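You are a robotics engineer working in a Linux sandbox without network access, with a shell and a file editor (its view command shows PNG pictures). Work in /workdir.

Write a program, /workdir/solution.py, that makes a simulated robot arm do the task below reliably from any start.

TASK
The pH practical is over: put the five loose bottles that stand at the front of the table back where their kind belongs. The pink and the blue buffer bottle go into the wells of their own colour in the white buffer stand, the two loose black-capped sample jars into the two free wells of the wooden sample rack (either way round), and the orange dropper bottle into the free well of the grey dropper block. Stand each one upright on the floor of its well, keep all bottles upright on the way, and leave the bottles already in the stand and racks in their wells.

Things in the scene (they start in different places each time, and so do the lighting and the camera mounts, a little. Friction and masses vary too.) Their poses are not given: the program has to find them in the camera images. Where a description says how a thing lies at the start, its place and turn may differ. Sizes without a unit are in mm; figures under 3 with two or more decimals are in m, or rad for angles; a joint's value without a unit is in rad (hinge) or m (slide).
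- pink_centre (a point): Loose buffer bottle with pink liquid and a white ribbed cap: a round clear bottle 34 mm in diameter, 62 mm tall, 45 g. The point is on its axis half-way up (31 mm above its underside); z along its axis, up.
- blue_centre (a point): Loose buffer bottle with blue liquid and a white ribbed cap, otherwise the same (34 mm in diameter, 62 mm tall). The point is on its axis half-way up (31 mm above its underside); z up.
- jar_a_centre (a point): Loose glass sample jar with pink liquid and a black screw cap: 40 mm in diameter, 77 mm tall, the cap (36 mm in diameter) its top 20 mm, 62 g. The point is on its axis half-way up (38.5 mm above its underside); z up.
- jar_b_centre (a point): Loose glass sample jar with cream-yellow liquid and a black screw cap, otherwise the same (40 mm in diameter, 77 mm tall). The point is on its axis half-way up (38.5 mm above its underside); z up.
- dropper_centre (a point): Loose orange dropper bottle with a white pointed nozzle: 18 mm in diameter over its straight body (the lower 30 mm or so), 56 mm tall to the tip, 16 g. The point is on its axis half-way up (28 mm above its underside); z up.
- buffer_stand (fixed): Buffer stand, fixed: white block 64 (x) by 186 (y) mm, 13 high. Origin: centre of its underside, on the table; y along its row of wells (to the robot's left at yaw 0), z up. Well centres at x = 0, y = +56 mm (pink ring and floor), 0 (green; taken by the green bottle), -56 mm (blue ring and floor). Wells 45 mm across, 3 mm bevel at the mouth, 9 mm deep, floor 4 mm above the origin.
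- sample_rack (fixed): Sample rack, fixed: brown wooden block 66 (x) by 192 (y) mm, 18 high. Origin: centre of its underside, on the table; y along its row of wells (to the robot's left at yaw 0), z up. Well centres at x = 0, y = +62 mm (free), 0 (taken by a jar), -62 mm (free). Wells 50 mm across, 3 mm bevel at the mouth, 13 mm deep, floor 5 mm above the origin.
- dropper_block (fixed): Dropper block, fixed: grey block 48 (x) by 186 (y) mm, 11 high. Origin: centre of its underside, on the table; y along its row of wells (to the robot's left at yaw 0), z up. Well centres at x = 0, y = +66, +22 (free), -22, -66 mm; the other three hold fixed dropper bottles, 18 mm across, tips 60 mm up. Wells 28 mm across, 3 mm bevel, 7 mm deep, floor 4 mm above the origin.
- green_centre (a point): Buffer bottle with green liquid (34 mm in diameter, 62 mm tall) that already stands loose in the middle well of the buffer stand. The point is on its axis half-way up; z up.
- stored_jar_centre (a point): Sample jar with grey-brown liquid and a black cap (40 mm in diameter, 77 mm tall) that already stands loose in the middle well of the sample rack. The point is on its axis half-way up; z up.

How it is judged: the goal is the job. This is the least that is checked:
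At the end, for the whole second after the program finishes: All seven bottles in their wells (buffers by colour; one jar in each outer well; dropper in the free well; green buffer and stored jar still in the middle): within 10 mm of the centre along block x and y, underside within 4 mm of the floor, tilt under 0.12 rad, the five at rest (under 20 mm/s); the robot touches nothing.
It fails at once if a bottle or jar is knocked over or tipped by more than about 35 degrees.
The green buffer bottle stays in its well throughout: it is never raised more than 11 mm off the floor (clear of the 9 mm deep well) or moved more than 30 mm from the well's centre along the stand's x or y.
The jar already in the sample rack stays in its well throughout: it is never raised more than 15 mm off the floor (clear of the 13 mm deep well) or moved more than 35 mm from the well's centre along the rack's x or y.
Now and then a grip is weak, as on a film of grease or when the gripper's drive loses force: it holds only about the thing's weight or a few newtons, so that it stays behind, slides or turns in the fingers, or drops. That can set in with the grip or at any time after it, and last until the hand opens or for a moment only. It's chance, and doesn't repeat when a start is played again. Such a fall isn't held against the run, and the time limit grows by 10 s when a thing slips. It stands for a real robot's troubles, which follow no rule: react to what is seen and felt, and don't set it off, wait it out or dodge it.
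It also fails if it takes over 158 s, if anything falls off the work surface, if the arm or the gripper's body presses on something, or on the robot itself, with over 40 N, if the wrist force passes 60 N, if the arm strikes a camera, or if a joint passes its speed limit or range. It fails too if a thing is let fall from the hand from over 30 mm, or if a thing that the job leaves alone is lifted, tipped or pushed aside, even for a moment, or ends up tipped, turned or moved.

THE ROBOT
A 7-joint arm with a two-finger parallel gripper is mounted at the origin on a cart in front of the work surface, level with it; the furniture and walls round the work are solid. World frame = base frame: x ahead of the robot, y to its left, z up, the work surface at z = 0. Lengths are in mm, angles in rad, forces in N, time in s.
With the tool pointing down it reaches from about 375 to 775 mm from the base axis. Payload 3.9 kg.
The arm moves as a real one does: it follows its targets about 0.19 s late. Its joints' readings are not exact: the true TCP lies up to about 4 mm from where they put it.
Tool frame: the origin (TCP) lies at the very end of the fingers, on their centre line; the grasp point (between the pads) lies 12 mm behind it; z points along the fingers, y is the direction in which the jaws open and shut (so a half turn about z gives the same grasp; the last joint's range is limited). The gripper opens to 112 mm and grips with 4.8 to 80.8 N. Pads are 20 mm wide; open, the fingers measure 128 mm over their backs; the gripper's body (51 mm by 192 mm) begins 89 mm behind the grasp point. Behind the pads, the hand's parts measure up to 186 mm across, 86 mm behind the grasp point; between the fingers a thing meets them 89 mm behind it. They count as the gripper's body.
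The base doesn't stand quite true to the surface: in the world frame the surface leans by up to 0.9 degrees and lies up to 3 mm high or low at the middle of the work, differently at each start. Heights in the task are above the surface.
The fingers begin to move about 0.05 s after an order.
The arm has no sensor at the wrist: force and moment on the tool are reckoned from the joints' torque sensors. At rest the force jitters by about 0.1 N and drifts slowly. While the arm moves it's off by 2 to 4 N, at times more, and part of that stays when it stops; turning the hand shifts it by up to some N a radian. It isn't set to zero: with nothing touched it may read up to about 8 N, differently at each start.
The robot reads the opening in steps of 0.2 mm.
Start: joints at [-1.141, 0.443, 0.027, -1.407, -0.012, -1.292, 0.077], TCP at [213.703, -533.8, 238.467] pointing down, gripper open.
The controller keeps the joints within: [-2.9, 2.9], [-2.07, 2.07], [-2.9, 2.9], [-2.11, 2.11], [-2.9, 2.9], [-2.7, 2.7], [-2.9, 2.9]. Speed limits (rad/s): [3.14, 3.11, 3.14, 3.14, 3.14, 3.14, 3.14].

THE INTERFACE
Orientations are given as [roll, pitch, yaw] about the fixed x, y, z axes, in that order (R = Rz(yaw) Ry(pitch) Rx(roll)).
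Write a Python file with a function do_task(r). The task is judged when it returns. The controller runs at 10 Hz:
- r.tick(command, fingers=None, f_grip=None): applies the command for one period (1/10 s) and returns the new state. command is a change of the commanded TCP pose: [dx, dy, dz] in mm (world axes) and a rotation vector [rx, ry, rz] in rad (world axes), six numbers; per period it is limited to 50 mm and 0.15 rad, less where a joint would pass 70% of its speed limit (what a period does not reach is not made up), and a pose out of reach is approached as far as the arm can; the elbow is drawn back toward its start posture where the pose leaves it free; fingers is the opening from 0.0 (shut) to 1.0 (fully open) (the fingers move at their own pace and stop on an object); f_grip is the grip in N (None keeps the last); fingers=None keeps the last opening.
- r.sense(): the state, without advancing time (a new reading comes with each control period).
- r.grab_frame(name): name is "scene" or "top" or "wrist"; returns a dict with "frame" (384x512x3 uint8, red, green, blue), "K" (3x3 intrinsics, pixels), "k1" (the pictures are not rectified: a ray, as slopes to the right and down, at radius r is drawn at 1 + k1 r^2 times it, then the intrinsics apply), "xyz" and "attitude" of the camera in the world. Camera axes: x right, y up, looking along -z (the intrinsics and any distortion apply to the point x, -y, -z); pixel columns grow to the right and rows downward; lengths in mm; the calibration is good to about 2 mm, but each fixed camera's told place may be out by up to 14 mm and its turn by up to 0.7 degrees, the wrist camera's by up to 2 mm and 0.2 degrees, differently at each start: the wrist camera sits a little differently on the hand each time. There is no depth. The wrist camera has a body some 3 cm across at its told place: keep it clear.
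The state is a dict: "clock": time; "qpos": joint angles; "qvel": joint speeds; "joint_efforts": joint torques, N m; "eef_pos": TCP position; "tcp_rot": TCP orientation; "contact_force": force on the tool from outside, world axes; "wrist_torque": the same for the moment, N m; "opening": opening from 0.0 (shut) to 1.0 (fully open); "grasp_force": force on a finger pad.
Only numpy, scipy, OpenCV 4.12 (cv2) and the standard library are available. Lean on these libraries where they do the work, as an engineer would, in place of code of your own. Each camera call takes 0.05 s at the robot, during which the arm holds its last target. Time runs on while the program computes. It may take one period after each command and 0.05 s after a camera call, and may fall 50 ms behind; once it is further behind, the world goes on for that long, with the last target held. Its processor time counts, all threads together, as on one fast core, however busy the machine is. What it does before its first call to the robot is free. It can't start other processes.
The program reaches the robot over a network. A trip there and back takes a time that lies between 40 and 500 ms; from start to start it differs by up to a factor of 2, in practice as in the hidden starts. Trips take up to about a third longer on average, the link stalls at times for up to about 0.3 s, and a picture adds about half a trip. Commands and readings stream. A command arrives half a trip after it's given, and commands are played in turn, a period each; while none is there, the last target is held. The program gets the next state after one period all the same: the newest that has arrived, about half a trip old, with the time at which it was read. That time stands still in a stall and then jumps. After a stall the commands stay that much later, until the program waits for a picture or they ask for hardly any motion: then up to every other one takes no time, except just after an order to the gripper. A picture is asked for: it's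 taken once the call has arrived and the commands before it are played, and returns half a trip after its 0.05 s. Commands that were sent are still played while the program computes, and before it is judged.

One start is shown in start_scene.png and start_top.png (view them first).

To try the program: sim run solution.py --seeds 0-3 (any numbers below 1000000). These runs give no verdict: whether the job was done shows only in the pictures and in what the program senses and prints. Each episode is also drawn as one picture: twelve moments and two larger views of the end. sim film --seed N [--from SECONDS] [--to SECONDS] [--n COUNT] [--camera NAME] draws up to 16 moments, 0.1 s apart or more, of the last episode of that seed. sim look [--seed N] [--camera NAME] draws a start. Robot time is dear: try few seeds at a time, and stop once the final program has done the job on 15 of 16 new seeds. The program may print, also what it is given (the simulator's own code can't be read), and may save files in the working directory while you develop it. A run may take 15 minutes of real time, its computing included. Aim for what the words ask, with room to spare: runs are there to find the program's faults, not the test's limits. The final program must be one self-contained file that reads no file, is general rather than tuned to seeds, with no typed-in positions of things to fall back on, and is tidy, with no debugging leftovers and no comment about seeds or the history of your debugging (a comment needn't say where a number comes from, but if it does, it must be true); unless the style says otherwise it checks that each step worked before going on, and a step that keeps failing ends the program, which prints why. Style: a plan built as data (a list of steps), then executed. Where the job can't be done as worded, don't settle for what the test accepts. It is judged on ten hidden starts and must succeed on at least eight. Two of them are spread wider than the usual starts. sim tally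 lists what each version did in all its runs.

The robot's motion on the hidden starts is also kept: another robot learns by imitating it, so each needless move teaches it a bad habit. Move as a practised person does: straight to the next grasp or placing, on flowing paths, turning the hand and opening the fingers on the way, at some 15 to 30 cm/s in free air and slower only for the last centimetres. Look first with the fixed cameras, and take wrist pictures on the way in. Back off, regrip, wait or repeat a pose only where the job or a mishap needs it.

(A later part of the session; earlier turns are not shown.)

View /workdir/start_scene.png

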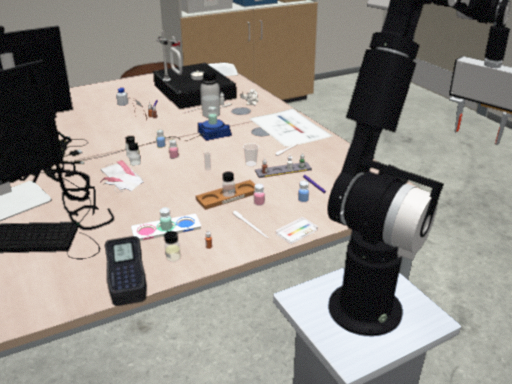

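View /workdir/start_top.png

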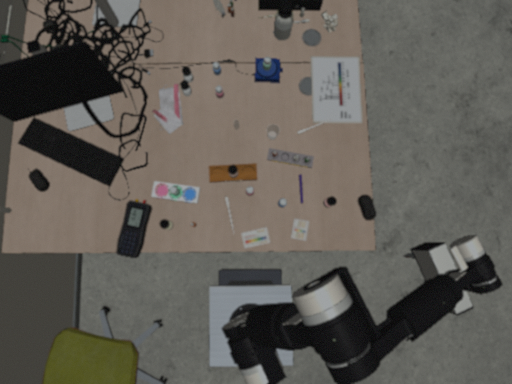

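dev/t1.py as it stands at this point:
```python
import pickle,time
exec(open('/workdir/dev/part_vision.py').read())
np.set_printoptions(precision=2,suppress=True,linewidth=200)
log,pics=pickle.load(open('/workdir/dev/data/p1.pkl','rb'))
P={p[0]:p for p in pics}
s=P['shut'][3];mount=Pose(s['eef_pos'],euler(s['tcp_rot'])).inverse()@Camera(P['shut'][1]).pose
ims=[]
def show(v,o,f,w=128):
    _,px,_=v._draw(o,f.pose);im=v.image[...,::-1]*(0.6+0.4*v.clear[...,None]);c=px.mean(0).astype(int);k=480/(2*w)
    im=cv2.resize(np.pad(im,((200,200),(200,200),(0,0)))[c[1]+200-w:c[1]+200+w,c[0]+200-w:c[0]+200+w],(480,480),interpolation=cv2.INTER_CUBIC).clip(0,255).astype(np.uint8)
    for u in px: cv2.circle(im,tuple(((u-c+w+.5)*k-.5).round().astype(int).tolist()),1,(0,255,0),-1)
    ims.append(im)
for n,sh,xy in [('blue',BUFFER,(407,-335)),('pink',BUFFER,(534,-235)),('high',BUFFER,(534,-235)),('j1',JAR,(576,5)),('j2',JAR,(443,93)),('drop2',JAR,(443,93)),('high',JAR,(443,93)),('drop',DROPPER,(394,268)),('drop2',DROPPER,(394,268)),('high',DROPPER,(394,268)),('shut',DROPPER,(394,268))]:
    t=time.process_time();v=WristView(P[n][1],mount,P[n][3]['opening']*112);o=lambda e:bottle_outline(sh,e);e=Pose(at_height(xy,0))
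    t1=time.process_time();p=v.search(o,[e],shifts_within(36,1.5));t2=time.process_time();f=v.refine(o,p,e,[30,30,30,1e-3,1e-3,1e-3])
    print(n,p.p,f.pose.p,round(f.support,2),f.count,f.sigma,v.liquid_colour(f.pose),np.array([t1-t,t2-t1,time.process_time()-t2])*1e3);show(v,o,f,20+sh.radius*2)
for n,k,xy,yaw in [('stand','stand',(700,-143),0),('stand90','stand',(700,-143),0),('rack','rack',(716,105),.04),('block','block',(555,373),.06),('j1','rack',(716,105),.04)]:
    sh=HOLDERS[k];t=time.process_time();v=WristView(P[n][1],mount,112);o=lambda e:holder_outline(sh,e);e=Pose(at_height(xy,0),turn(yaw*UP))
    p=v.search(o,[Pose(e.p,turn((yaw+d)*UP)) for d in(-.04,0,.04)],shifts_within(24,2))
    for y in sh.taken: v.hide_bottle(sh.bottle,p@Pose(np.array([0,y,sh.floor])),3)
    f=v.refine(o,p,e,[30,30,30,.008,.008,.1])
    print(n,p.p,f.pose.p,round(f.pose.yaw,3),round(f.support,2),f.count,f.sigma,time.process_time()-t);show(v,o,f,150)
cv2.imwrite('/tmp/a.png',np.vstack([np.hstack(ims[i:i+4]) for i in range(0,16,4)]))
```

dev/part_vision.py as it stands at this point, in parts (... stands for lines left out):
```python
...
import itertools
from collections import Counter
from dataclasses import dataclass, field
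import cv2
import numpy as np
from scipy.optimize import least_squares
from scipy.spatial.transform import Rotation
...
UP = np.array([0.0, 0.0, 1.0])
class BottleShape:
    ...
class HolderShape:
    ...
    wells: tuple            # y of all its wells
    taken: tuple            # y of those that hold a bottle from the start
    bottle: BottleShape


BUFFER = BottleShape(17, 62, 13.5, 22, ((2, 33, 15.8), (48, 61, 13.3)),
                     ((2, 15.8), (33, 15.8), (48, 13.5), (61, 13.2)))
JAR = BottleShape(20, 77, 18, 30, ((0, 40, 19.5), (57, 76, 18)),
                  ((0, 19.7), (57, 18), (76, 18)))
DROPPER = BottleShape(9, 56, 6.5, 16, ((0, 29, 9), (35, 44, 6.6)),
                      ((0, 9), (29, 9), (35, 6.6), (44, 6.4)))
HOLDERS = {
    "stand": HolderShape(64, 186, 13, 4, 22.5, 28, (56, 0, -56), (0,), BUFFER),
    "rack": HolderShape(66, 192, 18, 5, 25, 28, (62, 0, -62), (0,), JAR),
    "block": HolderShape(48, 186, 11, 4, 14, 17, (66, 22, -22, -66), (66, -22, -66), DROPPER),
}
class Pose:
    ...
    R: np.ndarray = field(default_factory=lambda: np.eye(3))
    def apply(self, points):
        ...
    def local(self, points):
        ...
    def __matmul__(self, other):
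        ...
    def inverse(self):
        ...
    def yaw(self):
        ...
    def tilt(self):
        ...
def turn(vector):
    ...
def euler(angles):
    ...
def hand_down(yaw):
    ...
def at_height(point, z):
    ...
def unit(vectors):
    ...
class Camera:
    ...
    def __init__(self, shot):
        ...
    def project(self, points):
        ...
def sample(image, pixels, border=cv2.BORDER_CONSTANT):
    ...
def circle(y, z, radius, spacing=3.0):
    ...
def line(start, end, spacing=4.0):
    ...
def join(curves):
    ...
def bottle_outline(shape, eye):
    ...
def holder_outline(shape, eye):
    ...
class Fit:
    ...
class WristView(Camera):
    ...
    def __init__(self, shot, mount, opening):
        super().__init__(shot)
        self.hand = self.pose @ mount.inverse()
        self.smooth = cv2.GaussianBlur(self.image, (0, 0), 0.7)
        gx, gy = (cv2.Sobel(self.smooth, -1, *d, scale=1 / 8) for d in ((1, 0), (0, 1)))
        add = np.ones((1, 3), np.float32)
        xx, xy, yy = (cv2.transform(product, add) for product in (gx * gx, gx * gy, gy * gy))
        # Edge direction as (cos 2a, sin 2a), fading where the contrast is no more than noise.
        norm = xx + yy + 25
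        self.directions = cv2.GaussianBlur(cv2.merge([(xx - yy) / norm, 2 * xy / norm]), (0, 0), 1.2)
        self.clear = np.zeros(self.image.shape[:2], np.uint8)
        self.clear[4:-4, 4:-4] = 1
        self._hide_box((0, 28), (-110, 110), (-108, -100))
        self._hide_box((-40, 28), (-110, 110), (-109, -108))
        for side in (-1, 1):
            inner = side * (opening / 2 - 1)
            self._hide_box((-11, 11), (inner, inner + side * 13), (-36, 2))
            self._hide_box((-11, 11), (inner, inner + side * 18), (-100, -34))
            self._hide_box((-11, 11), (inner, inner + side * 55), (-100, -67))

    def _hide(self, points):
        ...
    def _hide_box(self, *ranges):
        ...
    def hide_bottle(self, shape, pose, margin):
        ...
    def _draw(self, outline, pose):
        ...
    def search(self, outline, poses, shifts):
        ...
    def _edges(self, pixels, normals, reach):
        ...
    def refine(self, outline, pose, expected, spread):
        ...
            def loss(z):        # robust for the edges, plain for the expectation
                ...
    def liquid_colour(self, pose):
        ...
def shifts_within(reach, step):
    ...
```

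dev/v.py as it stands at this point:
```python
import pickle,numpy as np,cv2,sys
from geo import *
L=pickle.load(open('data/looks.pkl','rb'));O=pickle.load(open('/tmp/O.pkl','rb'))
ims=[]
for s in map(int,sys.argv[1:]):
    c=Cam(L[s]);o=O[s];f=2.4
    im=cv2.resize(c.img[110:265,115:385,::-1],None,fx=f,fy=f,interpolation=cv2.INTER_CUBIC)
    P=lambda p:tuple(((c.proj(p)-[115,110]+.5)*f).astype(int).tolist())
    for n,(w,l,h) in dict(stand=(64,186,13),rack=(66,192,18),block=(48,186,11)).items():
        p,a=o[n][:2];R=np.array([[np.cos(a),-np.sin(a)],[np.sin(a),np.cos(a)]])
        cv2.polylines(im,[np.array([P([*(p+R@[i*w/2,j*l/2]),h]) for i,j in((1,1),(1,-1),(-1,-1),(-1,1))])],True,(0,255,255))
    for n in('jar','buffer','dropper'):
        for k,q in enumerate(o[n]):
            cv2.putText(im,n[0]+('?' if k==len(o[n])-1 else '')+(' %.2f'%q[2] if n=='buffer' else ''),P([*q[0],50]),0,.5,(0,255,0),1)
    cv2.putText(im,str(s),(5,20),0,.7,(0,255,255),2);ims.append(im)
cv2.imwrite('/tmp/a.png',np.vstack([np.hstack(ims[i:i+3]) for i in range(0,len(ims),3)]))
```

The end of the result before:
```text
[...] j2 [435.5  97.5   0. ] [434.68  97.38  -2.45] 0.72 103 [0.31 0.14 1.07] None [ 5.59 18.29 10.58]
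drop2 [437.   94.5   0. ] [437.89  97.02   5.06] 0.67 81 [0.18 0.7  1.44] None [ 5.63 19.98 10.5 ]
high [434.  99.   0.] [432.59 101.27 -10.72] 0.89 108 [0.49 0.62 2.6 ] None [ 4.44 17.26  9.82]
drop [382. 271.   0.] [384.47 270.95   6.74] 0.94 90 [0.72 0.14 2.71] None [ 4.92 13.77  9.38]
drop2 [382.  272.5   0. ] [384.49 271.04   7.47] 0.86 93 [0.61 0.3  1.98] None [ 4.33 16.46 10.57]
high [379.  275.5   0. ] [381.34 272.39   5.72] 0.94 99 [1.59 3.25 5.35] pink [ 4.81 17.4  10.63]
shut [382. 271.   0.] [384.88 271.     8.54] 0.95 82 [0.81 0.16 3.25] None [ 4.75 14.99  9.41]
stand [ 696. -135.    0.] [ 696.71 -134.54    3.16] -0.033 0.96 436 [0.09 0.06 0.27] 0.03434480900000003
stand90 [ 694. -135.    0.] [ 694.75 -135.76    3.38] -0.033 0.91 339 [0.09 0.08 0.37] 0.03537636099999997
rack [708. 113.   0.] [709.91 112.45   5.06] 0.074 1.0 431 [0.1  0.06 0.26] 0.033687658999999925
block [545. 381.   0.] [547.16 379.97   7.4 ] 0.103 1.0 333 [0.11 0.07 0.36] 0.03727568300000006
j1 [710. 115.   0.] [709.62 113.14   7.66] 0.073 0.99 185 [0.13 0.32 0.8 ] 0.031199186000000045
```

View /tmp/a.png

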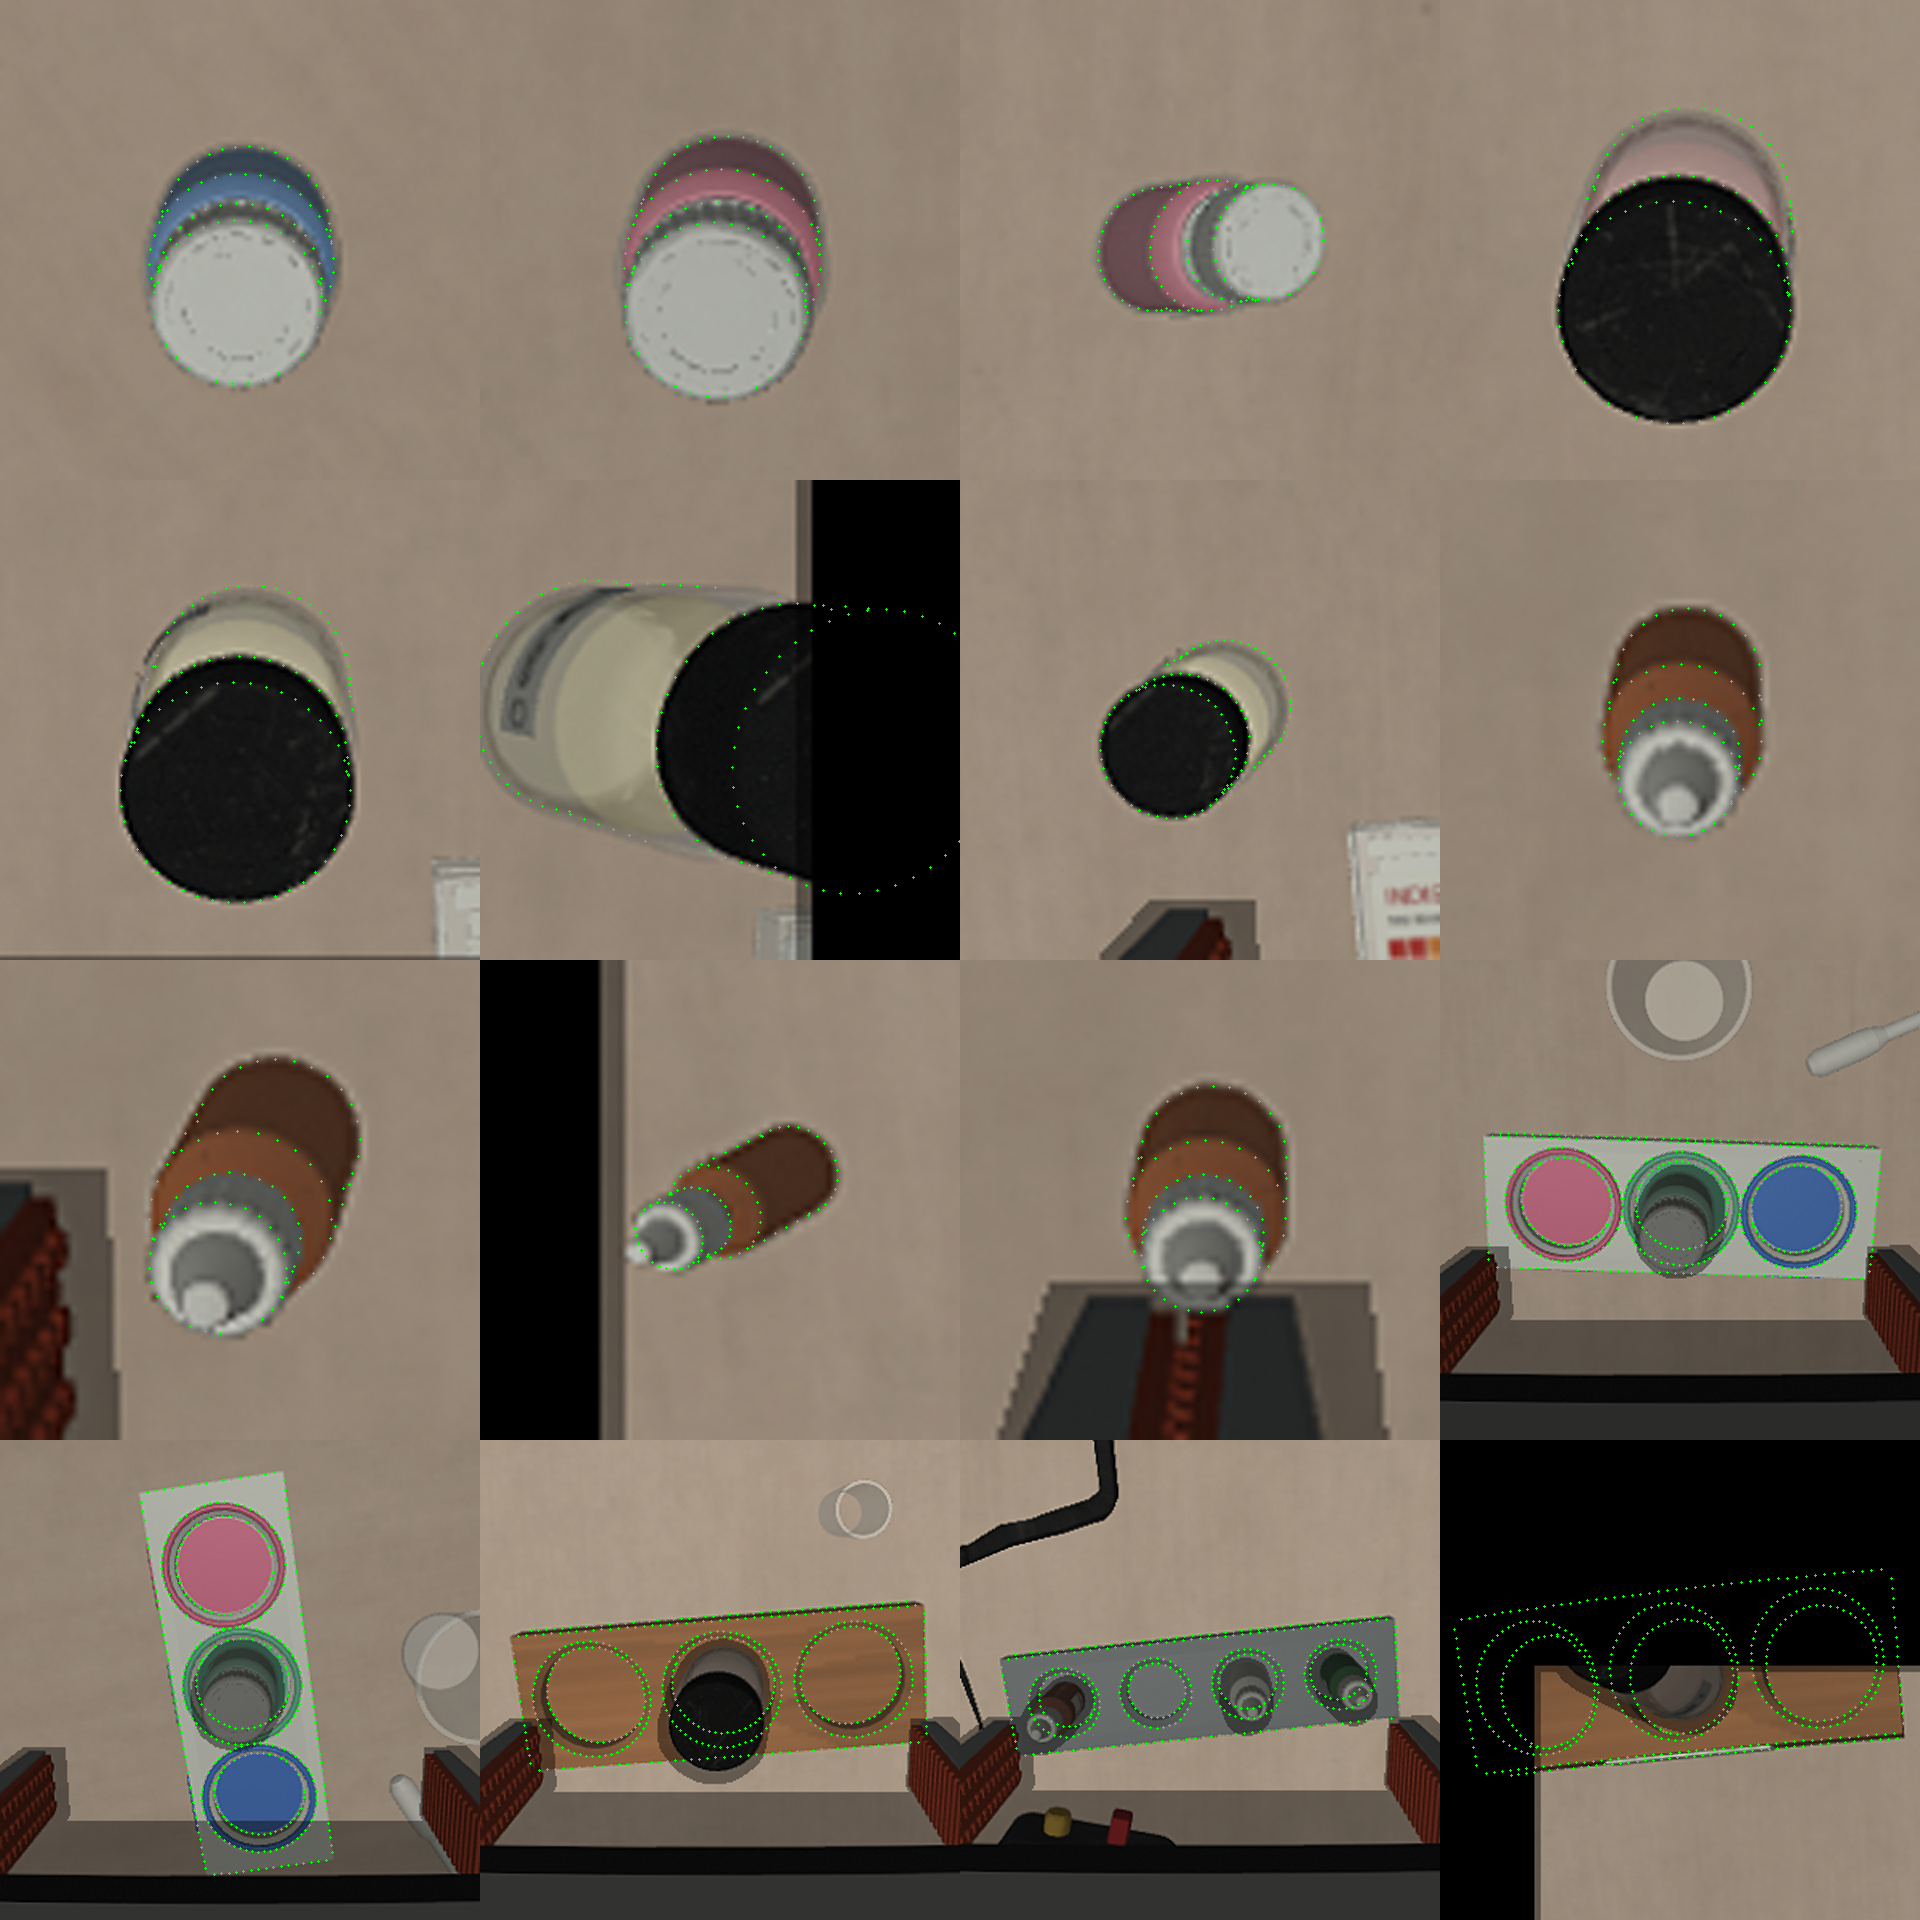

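```bash
cd /workdir; python3 - <<'E'
s=open('dev/part_vision.py').read()
s=s.replace("""        self._hide_box((0, 28), (-110, 110), (-108, -100))
        self._hide_box((-40, 28), (-110, 110), (-109, -108))
""","""        self._hide_box((-30, 26), (-110, 110), (-125, -106))
""")
s=s.replace("((0, 40, 19.5), (57, 76, 18)),\n                  ((0, 19.7), (57, 18), (76, 18)))","((0, 40, 19.5), (57, 76, 17.7)),\n                  ((0, 19.5), (57, 17.7), (76, 17.7)))")
open('dev/part_vision.py','w').write(s)
E
cat > dev/part_top.py <<'E'


# ---------------------------------------------------------------- the top picture

CELL = 3.0
GRID = np.stack(np.meshgrid(np.arange(260, 850, CELL), np.arange(-570, 570, CELL), indexing="ij"), -1)
GRID_RADIUS = np.linalg.norm(GRID, axis=-1)
HOLDER_YAWS = np.arange(-0.7, 0.71, 0.1)


def window(reach, yaw=0.0):
    """Coordinates of the cells of a filter kernel, in a frame turned by `yaw`."""
    axis = np.arange(-(reach // CELL), reach // CELL + 1) * CELL
    x, y = np.meshgrid(axis, axis, indexing="ij")
    return np.cos(yaw) * x + np.sin(yaw) * y, np.cos(yaw) * y - np.sin(yaw) * x


def mean_over(mask):
    return (mask / mask.sum()).astype(np.float32)


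def holder_kernels(name, yaw):
    """Filters, by cue, whose summed response peaks on the named holder."""
    x, y = window(125, yaw)
    shape = HOLDERS[name]
    outside = np.maximum(abs(x) - shape.width / 2, abs(y) - shape.length / 2)
    slab = mean_over(outside < 0) - mean_over((outside > 3) & (outside < 18))

    def spot(centre, radius):
        return mean_over(np.hypot(x, y - centre) < radius)

    if name == "stand":
        return {"other": 0.5 * slab, "pink": 0.5 * spot(56, 26), "blue": 0.5 * spot(-56, 26)}
    if name == "block":
        return {"other": slab, "brown": 0.3 * spot(66, 14), "green": 0.3 * spot(-66, 14)}
    return {"brown": slab}


HOLDER_KERNELS = {name: [holder_kernels(name, yaw) for yaw in HOLDER_YAWS] for name in HOLDERS}


class TopView(Camera):
    """The top picture laid on the table plane, as maps of colour relative to the table's."""

    def __init__(self, shot):
        super().__init__(shot)
        pixels = self.project(np.dstack([GRID, np.zeros(GRID.shape[:2])]))
        plan = cv2.GaussianBlur(sample(self.image, pixels, cv2.BORDER_REPLICATE), (0, 0), 0.6) + 1
        u, v = np.moveaxis((GRID - GRID.mean((0, 1))) / 500, -1, 0)
        basis = np.stack([np.ones_like(u), u, v, u * u, u * v, v * v], -1)
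        terms, colours = basis[::4, ::4].reshape(-1, 6), plan[::4, ::4].reshape(-1, 3)
        table = np.median(colours, axis=0)
        for tolerance in (0.12, 0.06, 0.04):
            error = np.abs(colours / table - 1).max(1)
            bare = error <= max(tolerance, np.quantile(error, 0.2))
            weights = np.linalg.lstsq(terms[bare], colours[bare], rcond=None)[0]
            table = terms @ weights
        r, g, b = np.moveaxis(np.log(plan / np.maximum(basis @ weights, 1)).astype(np.float32), -1, 0)
        light = (r + g + b) / 3
        self.pinkness = 1.5 * r - g - 0.5 * b
        self.cues = {name: np.clip(cue, 0, 1) for name, cue in {
            "dark": -light / 0.6,
            "white": np.minimum(g / 0.15, b / 0.22),
            "pink": np.minimum((r - g) / 0.25, (b - g + 0.1) / 0.1),
            "blue": (b - r) / 0.5,
            "green": np.minimum((g - r) / 0.2, (g - b + 0.05) / 0.05),
            "brown": (r - b) / 0.3,
            "other": np.sqrt((light / 0.12) ** 2 + ((r - b) / 0.08) ** 2 + ((r - g) / 0.06) ** 2) - 0.3,
        }.items()}
        self.unclaimed = GRID_RADIUS < 840

    def _filter(self, cue, kernel):
        return cv2.filter2D(self.cues[cue], -1, kernel, borderType=cv2.BORDER_REPLICATE)

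    def _ring(self, cue, inner, outer):
        radius = np.hypot(*window(outer))
        return self._filter(cue, mean_over((radius >= inner) & (radius < outer)))

    def _under(self, cell, height):
        """The table point under something `height` up that is drawn at `cell`."""
        eye = self.pose.p
        return at_height(eye[:2] + (GRID[cell] - eye[:2]) * (1 - height / eye[2]), 0)

    def claim_holder(self, name):
        """The pose of a holder, or None; its area is left out of later searches."""
        shape = HOLDERS[name]
        scores = self.unclaimed * np.stack([sum(self._filter(*item) for item in kernels.items())
                                            for kernels in HOLDER_KERNELS[name]])
        if scores.max() < 0.4:
            return None
        k, i, j = np.unravel_index(scores.argmax(), scores.shape)
        yaw = HOLDER_YAWS[k]
        if 0 < k < len(HOLDER_YAWS) - 1:
            before, peak, after = scores[k - 1:k + 2, max(i - 1, 0):i + 2, max(j - 1, 0):j + 2].max((1, 2))
            yaw += 0.05 * (before - after) / min(before - 2 * peak + after, -1e-6)
        inside = np.abs((GRID - GRID[i, j]) @ turn(yaw * UP)[:2, :2]) < [shape.width / 2 + 10, shape.length / 2 + 10]
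        self.unclaimed &= ~inside.all(-1)
        return Pose(self._under((i, j), shape.height), turn(yaw * UP))

    def claim_bottles(self, shape, count):
        """(place, pinkness) of the `count` likeliest bottles of a shape, then of the runners-up."""
        ring = self._ring
        if shape is JAR:
            height, scores = 70, ring("dark", 0, 16) - 1.5 * ring("dark", 27, 35)
        elif shape is BUFFER:
            height, scores = 60, ring("white", 0, 10) - 1.5 * ring("white", 19, 27) - 0.5 * ring("other", 32, 37)
        else:
            height = 25
            scores = np.minimum(ring("other", 0, 11), 4 * ring("brown", 0, 11)) - 2 * ring("other", 23, 31)
        at_front = np.clip((790 - GRID_RADIUS) / 120, 0, 1) * (GRID_RADIUS > 340)
        scores = scores * self.unclaimed * at_front
        found = []
        while len(found) < count + 2 and scores.max() > 0.03:
            cell = np.unravel_index(scores.argmax(), scores.shape)
            distance = np.linalg.norm(GRID - GRID[cell], axis=-1)
            found.append((self._under(cell, height), self.pinkness[distance < 28].mean()))
            scores = scores * (distance > 40)
            if len(found) <= count:
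                self.unclaimed &= distance > shape.radius + 20
        return found

    def clutter(self):
        """Table points covered by things that have not been claimed."""
        covered = (self.cues["other"] > 0.9) & self.unclaimed
        return GRID[::2, ::2][covered[::2, ::2]]
E
cat > dev/part_motion.py <<'E'


# ---------------------------------------------------------------- motion

PERIOD = 0.1
FULL_OPENING = 112.0
FREE_SPEED = 290.0
LOOK_SPEED = 70.0           # while passing the spot where a wrist picture is taken
ACCELERATION = 800.0
TURN_RATE = 1.1
INNER_RADIUS = 420.0        # paths keep this far from the base axis


class Mishap(Exception):
    """A step did not work out; the rest of the job is planned again."""


class GiveUp(Exception):
    """The job cannot be finished."""


def rounded_path(points, blends):
    """Closely spaced points along a polyline whose corners are rounded over `blends`."""
    path = [points[0]]
    for k, blend in enumerate(blends, 1):
        corner, back, ahead = points[k], path[-1] - points[k], points[k + 1] - points[k]
        share = 1.0 if k == len(blends) else 0.5
        start = corner + unit(back) * min(blend, np.linalg.norm(back))
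        end = corner + unit(ahead) * min(blend, share * np.linalg.norm(ahead))
        t = np.linspace(0, 1, 40)[:, None]
        path.extend((1 - t) ** 2 * start + 2 * t * (1 - t) * corner + t ** 2 * end)
    path = np.array(path + [points[-1]])
    run = np.r_[0, np.cumsum(np.linalg.norm(np.diff(path, axis=0), axis=1))]
    even = np.linspace(0, run[-1], int(run[-1]) + 3)
    return np.stack([np.interp(even, run, column) for column in path.T], 1)


def pace(path, start_speed, end_speed, top_speed):
    """The time at which each point of an evenly spaced path is passed."""
    steps = np.diff(path, axis=0)
    ds = max(np.linalg.norm(steps, axis=1).mean(), 1e-3)
    curvature = np.linalg.norm(np.diff(unit(steps), axis=0), axis=1) / ds
    limit = np.r_[start_speed ** 2, np.minimum(top_speed ** 2, ACCELERATION / (curvature + 1e-9)), end_speed ** 2]
    gain = 2 * ACCELERATION * ds * np.arange(len(path))
    limit = np.minimum.accumulate(limit - gain) + gain
    braking = 0.6 * gain
    speed = np.sqrt(np.maximum(np.minimum.accumulate((limit + braking)[::-1])[::-1] - braking, 1.0))
    return np.r_[0, np.cumsum(2 * ds / (speed[1:] + speed[:-1]))]


class Arm:
    """The robot, with the pose it has been told to take (`target`) kept alongside its state."""

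    def __init__(self, robot):
        self.robot = robot
        self.state = robot.sense()
        self.target = self.pose
        self.speed = 0.0
        self.mount = self.pose.inverse() @ Camera(robot.grab_frame("wrist")).pose

    @property
    def pose(self):
        return Pose(np.array(self.state["eef_pos"], float), euler(self.state["tcp_rot"]))

    @property
    def opening(self):
        return self.state["opening"] * FULL_OPENING

    @property
    def lift_force(self):
        return self.state["contact_force"][2]

    def step(self, pose=None, opening=None, grip=None):
        """One control period: go to `pose` (or stay) and pass on any order to the fingers."""
        pose = pose or self.target
        command = np.r_[pose.p - self.target.p, Rotation.from_matrix(pose.R @ self.target.R.T).as_rotvec()]
        fingers = None if opening is None else float(np.clip(opening / FULL_OPENING, 0, 1))
        self.state = self.robot.tick(command.tolist(), fingers=fingers, f_grip=grip)
        self.target, self.speed = pose, np.linalg.norm(command[:3]) / PERIOD

    def move(self, points, blends=(), R=None, end_speed=0.0, top_speed=FREE_SPEED,
             clear_height=-np.inf, opening=None, watch=None):
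        """Follow a rounded path through `points`, calling `watch` after each period.

        The hand turns to `R` and the fingers go to `opening` once it is above `clear_height`.
        """
        start = self.target
        path = rounded_path([start.p, *points], blends)
        times = pace(path, self.speed, end_speed, top_speed)
        clear = np.argmax(path[:-1, 2] >= clear_height)
        swing = Rotation.from_matrix((start.R if R is None else R) @ start.R.T).as_rotvec()
        stretch = max(1.0, 1.5 * np.linalg.norm(swing) / TURN_RATE / (times[-1] - times[clear]))
        times[clear:] = times[clear] + stretch * (times[clear:] - times[clear])
        count = max(1, int(np.ceil(times[-1] / PERIOD - 0.3)))
        for t in np.linspace(0, times[-1], count + 1)[1:]:
            u = np.clip((t - times[clear]) / (times[-1] - times[clear]), 0, 1)
            place = np.array([np.interp(t, times, column) for column in path.T])
            self.step(Pose(place, turn(swing * u * u * (3 - 2 * u)) @ start.R), opening if u > 0 else None)
            if opening is not None and u > 0:
                opening = None
            if watch:
                watch()
        self.speed = end_speed

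    def wait_until(self, condition, periods):
        for _ in range(periods):
            if condition():
                return True
            self.step()
        return condition()

    def arrive(self, tolerance):
        """Let the arm catch up with its target, and make up for what it has fallen short."""
        def there():
            return np.linalg.norm(self.pose.p - self.target.p) < tolerance

        if not self.wait_until(there, 12):
            goal, self.target = self.target, self.pose
            self.move([goal.p], R=goal.R, top_speed=60)
            if not self.wait_until(there, 12):
                raise Mishap("the arm does not reach its target")

    def look(self):
        shot = self.robot.grab_frame("wrist")
        self.state = self.robot.sense()
        return WristView(shot, self.mount, self.opening)
E
cat > dev/part_task.py <<'E'


# ---------------------------------------------------------------- what is known of the table

TRAVEL_HEIGHT = 130.0       # of the fingertips, hand empty
CARRY_HEIGHT = 145.0        # of the fingertips, with a bottle
TALLEST = 84.0              # a jar in its well
APPROACH_GAP = 14.0         # between each pad and the bottle on the way down
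RELEASE_GAP = 4.5
GRIP_FORCE = 20.0
MAX_TRIES = 4


@dataclass(eq=False)
class Holder:
    name: str
    shape: HolderShape
    pose: Pose
    measured: bool = False      # by the wrist camera

    def well(self, y):
        return self.pose.apply([0, y, self.shape.floor])


@dataclass(eq=False)
class Bottle:
    name: str
    holder: Holder
    wells: list                 # y of the wells it may go into
    pose: Pose
    runners_up: list            # other places in the top picture where it might be
    measured: bool = False      # by the wrist camera
    lost: bool = False
    stored_in: float = None

    @property
    def shape(self):
        return self.holder.shape.bottle


class Table:
    """The holders, the loose bottles, the clutter and the lie of the surface."""

    def __init__(self, view):
        self.holders = {}
        for name, shape in HOLDERS.items():
            pose = view.claim_holder(name)
            if pose is None:
                raise GiveUp(f"the {name} is not in the top picture")
            self.holders[name] = Holder(name, shape, pose)
        self.bottles = []
        for holder, kinds in (("rack", (("first jar", [62, -62]), ("second jar", [62, -62]))),
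                              ("stand", (("pink", [56]), ("blue", [-56]))),
                              ("block", (("dropper", [22]),))):
            found = view.claim_bottles(HOLDERS[holder].bottle, len(kinds))
            if len(found) < len(kinds):
                raise GiveUp(f"not all bottles for the {holder} are in the top picture")
            likeliest = sorted(found[:len(kinds)], key=lambda item: -item[1])
            runners_up = [place for place, _ in found[len(kinds):]]
            for (name, wells), (place, _) in zip(kinds, likeliest):
                self.bottles.append(Bottle(name, self.holders[holder], wells, Pose(place), runners_up))
        self.clutter = view.clutter()
        self.levels = []        # (x, y, z, sigma) measurements of the surface
        self.fixes = 0

    def level(self, point):
        """Height of the surface under a point, and its uncertainty."""
        def terms(p):
            return np.array([3.0, 0.009 * (p[0] - 550), 0.009 * p[1]])

        rows = np.array([terms(m) / m[3] for m in self.levels]).reshape(-1, 3)
        covariance = np.linalg.inv(rows.T @ rows + np.eye(3))
        plane = covariance @ rows.T @ np.array([m[2] / m[3] for m in self.levels])
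        return terms(point) @ plane, np.sqrt(terms(point) @ covariance @ terms(point) + 1.0)

    def above(self, point, height):
        return at_height(point, self.level(point)[0] + height)

    def search_reach(self, thing):
        return 10 if thing.measured else 26 if self.fixes else 42

    def record(self, thing, pose):
        """Take over a wrist measurement; things known only from the top picture shift with it."""
        if not thing.measured:
            self.fixes += 1
            shift = (pose.p - thing.pose.p) * [1, 1, 0] / min(self.fixes, 2)
            for other in [*self.holders.values(), *self.bottles]:
                if not other.measured:
                    other.pose = Pose(other.pose.p + shift, other.pose.R)
            self.clutter = self.clutter + shift[:2]
        thing.pose, thing.measured = pose, True


# ---------------------------------------------------------------- the plan

@dataclass(frozen=True)
class Step:
    action: str
    bottle: Bottle = None
    well: float = None          # y of the well in the bottle's holder
    yaw: float = None           # of the hand


HAND_YAWS = np.arange(-2.6, 2.61, 0.1)


def best_order(table, start):
    """(bottle, well) pairs in the order that needs the least travel."""
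    loose = [bottle for bottle in table.bottles if bottle.stored_in is None]
    filled = [(bottle.holder, bottle.stored_in) for bottle in table.bottles if bottle not in loose]
    choices = [[(bottle, y) for y in bottle.wells if (bottle.holder, y) not in filled] for bottle in loose]
    spots = {job: (complex(*job[0].pose.p[:2]), complex(*job[0].holder.well(job[1])[:2]))
             for choice in choices for job in choice}

    def travel(order):
        route = [complex(*start[:2])] + [spot for job in order for spot in spots[job]]
        # The dropper is gripped close to the table, so it waits until the table's height is known.
        blind = order[0][0].shape is DROPPER and not table.levels
        return sum(abs(b - a) for a, b in zip(route, route[1:])) + 1000 * blind

    return min((order for jobs in itertools.product(*choices)
                if len({(bottle.holder, y) for bottle, y in jobs}) == len(jobs)
                for order in itertools.permutations(jobs)), key=travel)


def finger_room(place, half_opening, obstacles):
    """For each hand yaw, the gap between the fingers and the nearest (x, y, radius) obstacle."""
    offsets = obstacles[:, :2] - place[:2]
    near = np.hypot(*offsets.T) < 120
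    (dx, dy), cos, sin = offsets[near].T, np.cos(HAND_YAWS)[:, None], np.sin(HAND_YAWS)[:, None]
    across = np.maximum(np.abs(cos * dx + sin * dy) - 10, 0)
    along = np.maximum(np.abs(np.abs(cos * dy - sin * dx) - half_opening - 6) - 6, 0)
    return (np.hypot(across, along) - obstacles[near, 2]).min(axis=1, initial=100.0)


def yaw_costs(table, order):
    """For each grasp and each placing in turn, how badly each hand yaw suits it."""
    standing = {bottle: (*bottle.pose.p[:2], bottle.shape.radius) for bottle in table.bottles}
    stored = [(*holder.well(y)[:2], holder.shape.bottle.radius)
              for holder in table.holders.values() for y in holder.shape.taken]
    rims = [holder.pose.apply(holder_outline(holder.shape, 1e4 * UP)[0])[:, :2] for holder in table.holders.values()]
    low = np.pad(np.vstack([table.clutter, *rims]), ((0, 0), (0, 1)))

    def cost(place, half_opening, obstacles, wanted):
        cramped = np.maximum(wanted - finger_room(place, half_opening, obstacles), 0)
        return 0.02 * cramped ** 2 + 100 * (np.abs(HAND_YAWS - np.arctan2(place[1], place[0])) > 2.2)

    for bottle, y in order:
        del standing[bottle]
        tall, radius = np.array(stored + list(standing.values())), bottle.shape.radius
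        yield (cost(bottle.pose.p, radius + APPROACH_GAP, tall, 18)
               + 0.3 * cost(bottle.pose.p, radius + APPROACH_GAP, low, 12))
        well = bottle.holder.well(y)
        behind_hand = y * np.sin(HAND_YAWS - bottle.holder.pose.yaw)    # the holder's middle, out of view
        yield cost(well, radius + RELEASE_GAP, tall, 18) + 0.004 * np.maximum(behind_hand - 35, 0) ** 2
        standing[bottle] = (*well[:2], radius)


def best_yaws(costs, start):
    """One hand yaw for each stop, with little turning between them (dynamic programming)."""
    def effort(angle):
        return 0.5 * np.abs(angle) + 0.5 * angle ** 2

    total, routes = effort(HAND_YAWS - start) + costs[0], [[yaw] for yaw in HAND_YAWS]
    for cost in costs[1:]:
        options = total + effort(HAND_YAWS[:, None] - HAND_YAWS)
        total = options.min(1) + cost
        routes = [routes[k] + [yaw] for k, yaw in zip(options.argmin(1), HAND_YAWS)]
    return routes[total.argmin()]


def make_plan(table, hand):
    """The steps that finish the job, or those that come first if a bottle has been lost."""
    for bottle in table.bottles:
        if bottle.lost:
            return [Step("find", bottle)]
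    order = best_order(table, hand.p)
    yaws = best_yaws(list(yaw_costs(table, order)), hand.yaw)
    plan = []
    for (bottle, well), grasp_yaw, place_yaw in zip(order, yaws[::2], yaws[1::2]):
        plan += [Step("approach", bottle, yaw=grasp_yaw),
                 Step("grasp", bottle),
                 Step("carry", bottle, well, place_yaw),
                 Step("set_down", bottle, well),
                 Step("release", bottle, well)]
    return plan


# ---------------------------------------------------------------- the steps

class Worker:
    """Carries out steps; each method named by a step's action checks its own result."""

    def __init__(self, arm, table):
        self.arm, self.table = arm, table
        self.held = None        # pose of the held bottle in the hand's frame
        self.width = 0.0        # opening with which it is held

    def _travel(self, goal, height, R, opening=None, watch=None):
        """Rise, cross at `height` and start down towards `goal`, stopping short for a picture."""
        arm, table = self.arm, self.table
        here, goal = arm.target.p, table.above(goal, height)
        points, blends = [], []
        if here[2] < goal[2] - 15:
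            points, blends = [table.above(here, height)], [42]
        heading = unit((goal - here) * [1, 1, 0])
        distance = (goal - here) @ heading
        closest = np.clip(-here @ heading, 0, distance)
        middle = here + closest * heading
        if 60 < closest < distance - 60 and np.hypot(*middle[:2]) < INNER_RADIUS:
            points.append(at_height(unit(middle[:2]) * (INNER_RADIUS + 20), goal[2]))
            blends.append(200)
        if distance > 100:
            points.append(goal - 45 * heading)
            blends.append(35)
            goal = goal - (8 + 8 * heading @ R[:, 0]) * heading - 8 * UP
        arm.move(points + [goal], blends, R, LOOK_SPEED if distance > 100 else 0.0,
                 clear_height=table.above(here, TALLEST + 12)[2], opening=opening, watch=watch)

    def _descend(self, goal, lined_up_at, R=None, end_speed=0.0, watch=None):
        """Get over `goal` by the height `lined_up_at`, then go straight down to it."""
        arm = self.arm
        corner = at_height(goal, max(min(lined_up_at, arm.target.p[2]), goal[2] + 1))
        baseline = arm.lift_force

        def guard():
            if arm.lift_force - baseline > 14:
                raise Mishap("the hand ran into something on the way down")
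            if watch:
                watch()

        arm.move([corner, goal], [14], R, end_speed, top_speed=190, watch=guard)

    def _fit_standing(self, view, shape, place, reach):
        level, doubt = self.table.level(place)
        expected = Pose(at_height(place, level))

        def outline(eye):
            return bottle_outline(shape, eye)

        rough = view.search(outline, [expected], shifts_within(reach, 2.0))
        return view.refine(outline, rough, expected, [50, 50, doubt / 2, 0.003, 0.003, 0.001])

    def approach(self, step):
        """Go over the bottle and measure where it stands."""
        bottle, table = step.bottle, self.table
        self._travel(bottle.pose.p, TRAVEL_HEIGHT, hand_down(step.yaw), 2 * (bottle.shape.radius + APPROACH_GAP))
        view = self.arm.look()
        fit = self._fit_standing(view, bottle.shape, bottle.pose.p, table.search_reach(bottle))
        LOG("approach", bottle.name, bottle.pose.p, view=view, fit=fit, shape=bottle.shape)
        colour = view.liquid_colour(fit.pose) if bottle.shape is BUFFER else bottle.name
        if fit.support < 0.5 or colour is None:
            bottle.lost = True
            raise Mishap("it is not seen where it was expected")
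        table.record(bottle, Pose(fit.pose.p))
        if colour != bottle.name:
            other = next(other for other in table.bottles if other.name == colour)
            if other.stored_in is not None:
                raise GiveUp(f"a second {colour} bottle stands where the {bottle.name} one should")
            bottle.pose, other.pose = other.pose, bottle.pose
            bottle.measured, other.measured = other.measured, True
            raise Mishap(f"it is the {colour} one")

    def grasp(self, step):
        """Go down round the bottle and close on its body."""
        arm, bottle, shape = self.arm, step.bottle, step.bottle.shape
        base = bottle.pose.p
        self._descend(base + shape.grip_height * UP, base[2] + shape.height + 25)
        arm.arrive(3.0)
        arm.step(opening=0.0, grip=GRIP_FORCE)
        openings = [np.inf]

        def gripping():
            openings.append(arm.opening)
            return arm.state["grasp_force"] > 1.0 and abs(openings[-1] - 2 * shape.radius) < 3 and \
                abs(openings[-1] - openings[-2]) < 1.0

        if not arm.wait_until(gripping, 15):
            raise Mishap(f"the fingers stopped at {arm.opening:.0f} mm without a proper grip")
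        self.width = arm.opening
        self.held = arm.pose.inverse() @ bottle.pose
        self.held.p[1] = 0.0
        LOG("grasp", bottle.name, self.width, self.held.p, arm.pose.p - arm.target.p)

    def _check_grip(self, bottle):
        if self.arm.opening < 2 * bottle.shape.cap_radius - 4:
            bottle.pose, bottle.lost = Pose(self.arm.pose.p), True
            self.held = None
            raise Mishap("it slipped out of the fingers")

    def _fit_held(self, view, shape):
        expected = view.hand @ self.held

        def outline(eye):
            return bottle_outline(shape, eye)

        grid = np.array(list(itertools.product(np.arange(-5, 5.1, 1.0), (-1.5, 0, 1.5), np.arange(-9, 9.1, 3.0))))
        rough = view.search(outline, [expected], grid @ view.hand.R.T)
        return view.refine(outline, rough, expected, [10, 10, 10, 0.02, 0.02, 0.001])

    def carry(self, step):
        """Take the bottle over its well; measure the holder and how the bottle sits in the hand."""
        bottle, holder, table = step.bottle, step.bottle.holder, self.table
        self._travel(holder.well(step.well), CARRY_HEIGHT, hand_down(step.yaw), watch=lambda: self._check_grip(bottle))
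        view = self.arm.look()
        self._check_grip(bottle)
        fit = self._fit_held(view, bottle.shape)
        LOG("held", bottle.name, self.held.p, (view.hand.inverse() @ fit.pose).p, view=view, fit=fit, shape=bottle.shape)
        if fit.support > 0.5:
            self.held = view.hand.inverse() @ fit.pose
        view.hide_bottle(bottle.shape, view.hand @ self.held, 2)

        def outline(eye):
            return holder_outline(holder.shape, eye)

        level, doubt = table.level(holder.pose.p)
        expected = Pose(at_height(holder.pose.p, level), turn(holder.pose.yaw * UP))
        swings = [0.0] if holder.measured else [-0.04, 0.0, 0.04]
        rough = view.search(outline, [Pose(expected.p, turn(a * UP) @ expected.R) for a in swings],
                            shifts_within(table.search_reach(holder), 2.0))
        for y in [*holder.shape.taken, *(b.stored_in for b in table.bottles if b.holder is holder)]:
            if y is not None:
                view.hide_bottle(bottle.shape, rough @ Pose(np.array([0, y, holder.shape.floor])), 3)
        fit = view.refine(outline, rough, expected, [50, 50, doubt, 0.006, 0.006, 0.05])
        LOG("holder", holder.name, expected.p, view=view, fit=fit, shape=holder.shape)
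        if fit.support < 0.55:
            raise GiveUp(f"the {holder.name} is not seen where it was expected")
        table.record(holder, fit.pose)
        table.levels.append((*fit.pose.p, 1.0))

    def set_down(self, step):
        """Lower the bottle into the well until it is felt to stand."""
        arm, bottle = self.arm, step.bottle
        floor = bottle.holder.well(step.well)
        R = arm.target.R
        goal = floor - R @ self.held.p
        self._descend(goal + 5 * UP, goal[2] + bottle.shape.height + 10, R, 25, lambda: self._check_grip(bottle))
        LOG("creep", goal)
        baseline = arm.lift_force
        while arm.lift_force - baseline < 6 and arm.target.p[2] > goal[2] - 5:
            arm.step(Pose(arm.target.p - 1.3 * UP, R))
        LOG("down", arm.pose.p - goal, arm.target.p - goal, arm.lift_force - baseline)

    def release(self, step):
        """Open the fingers and see that the bottle stands in its well."""
        arm, bottle = self.arm, step.bottle
        opening = 2 * (bottle.shape.radius + RELEASE_GAP)
        arm.step(opening=opening)
        if not arm.wait_until(lambda: arm.opening > opening - 4, 15):
            raise GiveUp("the fingers do not open")
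        self.held = None
        view = arm.look()
        expected = Pose(bottle.holder.well(step.well))

        def outline(eye):
            return bottle_outline(bottle.shape, eye)

        rough = view.search(outline, [expected], shifts_within(8, 1.0))
        fit = view.refine(outline, rough, expected, [10, 10, 3, 0.03, 0.03, 0.001])
        LOG("stands", bottle.name, fit.pose.p - expected.p, view=view, fit=fit, shape=bottle.shape)
        bottle.pose, bottle.stored_in = fit.pose, step.well

    def find(self, step):
        raise GiveUp("lost")

    def withdraw(self):
        """Lift the hand clear of everything."""
        arm = self.arm
        clear = self.table.above(arm.target.p, TRAVEL_HEIGHT)
        if arm.target.p[2] < clear[2]:
            arm.move([clear])
        arm.wait_until(lambda: arm.pose.p[2] > clear[2] - 25, 10)


def execute(arm, table):
    """Plan and carry out steps until every bottle is stored."""
    worker, failures = Worker(arm, table), Counter()
    while any(bottle.stored_in is None for bottle in table.bottles):
        for step in make_plan(table, arm.target):
            try:
                getattr(worker, step.action)(step)
            except Mishap as mishap:
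                report = f"{step.action} ({step.bottle.name}): {mishap}"
                failures[step.action, step.bottle] += 1
                if failures[step.action, step.bottle] >= MAX_TRIES:
                    raise GiveUp(f"{report}, {MAX_TRIES} times") from mishap
                print(report)
                break
    worker.withdraw()


def do_task(r):
    try:
        arm = Arm(r)
        execute(arm, Table(TopView(r.grab_frame("top"))))
    except GiveUp as reason:
        print(f"Stopped: {reason}.")
    else:
        print("All five bottles stand in their wells.")
E
cat > dev/wrap.py <<'E'

# ---- development wrapper
import pickle as _pk, time as _tm, traceback as _tb
_REC=dict(ticks=[],events=[],shots=[])
np.set_printoptions(precision=1,suppress=True,linewidth=200)
def LOG(tag,*a,view=None,fit=None,shape=None):
    e=dict(tag=tag,a=a,tick=len(_REC['ticks']),shot=len(_REC['shots'])-1,t=_REC.get('t'))
    if fit is not None:
        e.update(p=fit.pose.p,R=fit.pose.R,support=fit.support,count=fit.count,sigma=fit.sigma,shape=[k for k,v in dict(BUFFER=BUFFER,JAR=JAR,DROPPER=DROPPER,**HOLDERS).items() if v is shape][0],hand=(view.hand.p,view.hand.R))
    _REC['events'].append(e)
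class _R:
    def __init__(s,r): s.r=r
    def sense(s): return s.r.sense()
    def tick(s,c,fingers=None,f_grip=None):
        st=s.r.tick(c,fingers=fingers,f_grip=f_grip);_REC['ticks'].append((c,fingers,st));_REC['t']=st['clock'];return st
    def grab_frame(s,n):
        f=s.r.grab_frame(n);_REC['shots'].append((n,f,s.r.sense(),len(_REC['ticks'])));return f
_do=do_task
def do_task(r):
    _REC['s0']=r.sense()
    try: _do(_R(r))
    except Exception: _tb.print_exc(file=__import__('sys').stdout)
    n='/workdir/dev/data/run_%d.pkl'%(_tm.time_ns()//1000);_pk.dump(_REC,open(n,'wb'));print(n)
E
cat > dev/build.sh <<'E'
cd /workdir/dev; cat part_vision.py part_top.py part_motion.py part_task.py > core.py; cat core.py wrap.py > try.py
E
cat > dev/show.py <<'E'
import sys,pickle,glob
exec(open('/workdir/dev/core.py').read())
np.set_printoptions(precision=1,suppress=True,linewidth=220)
SH=dict(BUFFER=BUFFER,JAR=JAR,DROPPER=DROPPER,**HOLDERS)
def load(a):
    return pickle.load(open(a if '/' in a else sorted(glob.glob('/workdir/dev/data/run_*'))[int(a)],'rb'))
def events(D,img=True):
    ims=[]
    for e in D['events']:
        print('%5.1f %4d'%(e['t'] or 0,e['tick']),e['tag'],*[round(x,2) if isinstance(x,float) else x for x in e['a']],*(['| fit',e['p'],'tilt %.3f sup %.2f n %d'%(Pose(e['p'],e['R']).tilt,e['support'],e['count']),e['sigma']] if 'p' in e else []))
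        if 'p' in e and img:
            c=Camera(D['shots'][e['shot']][1]);P=Pose(e['p'],e['R']);sh=SH[e['shape']]
            pts=(holder_outline if e['shape'] in HOLDERS else bottle_outline)(sh,P.local(c.pose.p))[0]
            if e['tag']!='holder': im=c.image[:310,:,::-1].astype(np.uint8).copy();ims.append(im);cv2.putText(im,'%s %.1f'%(e['tag'],e['t']),(5,20),0,.6,(0,255,255),1)
            for u in c.project(P.apply(pts)): cv2.circle(ims[-1],tuple(u.round().astype(int).tolist()),0,(0,255,0),-1)
    if ims:
        ims+=[ims[0]*0]*(-len(ims)%3);cv2.imwrite('/tmp/a.png',np.vstack([np.hstack(ims[i:i+3]) for i in range(0,len(ims),3)][:8]))
def ticks(D,a,b):
    cmd=D['s0']['eef_pos']+np.cumsum([t[0][:3] for t in D['ticks']],0)
    for i in range(max(a,0),min(b,len(cmd))):
        c,f,s=D['ticks'][i];print(i,'%.2f'%s['clock'],cmd[i],'v%4.0f'%(np.linalg.norm(c[:3])*10),'err',s['eef_pos']-cmd[i],'F',s['contact_force'],'op %.1f g %.1f'%(s['opening']*112,s['grasp_force']),'' if f is None else 'order %.0f'%(f*112),*[e['tag'] for e in D['events'] if e['tick']==i+1])
if __name__=='__main__':
    D=load(sys.argv[1])
    if len(sys.argv)>2: ticks(D,int(sys.argv[2]),int(sys.argv[3]))
    else: events(D)
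E
sh dev/build.sh; sim run dev/try.py --seeds 0; python3 dev/show.py -1
```

View /tmp/a.png

```text
seed 0: ran (5.81 s, 0.33 s of it while the program computed)
  peaks (forces smoothed over 0.04 s; joint_speed as a share of its limit): {'wrist_N': 4.11, 'joint_speed': 0.15}
  printed:
    carry (blue): it slipped out of the fingers
    Stopped: lost.
    /workdir/dev/data/run_1799219028443734.pkl
seed 0 drawn, picture: /workdir/pics/film_3_0.png
1 run
  2.0   14 approach blue [ 409.3 -338.1    0. ] | fit [ 407.7 -335.3    0.1] tilt 0.000 sup 0.95 n 108 [0.1 0.3 1.2]
  3.7   30 grasp blue 33.86 [ 0.4  0.  22.4] [-0.7  0.1  0.4]
```

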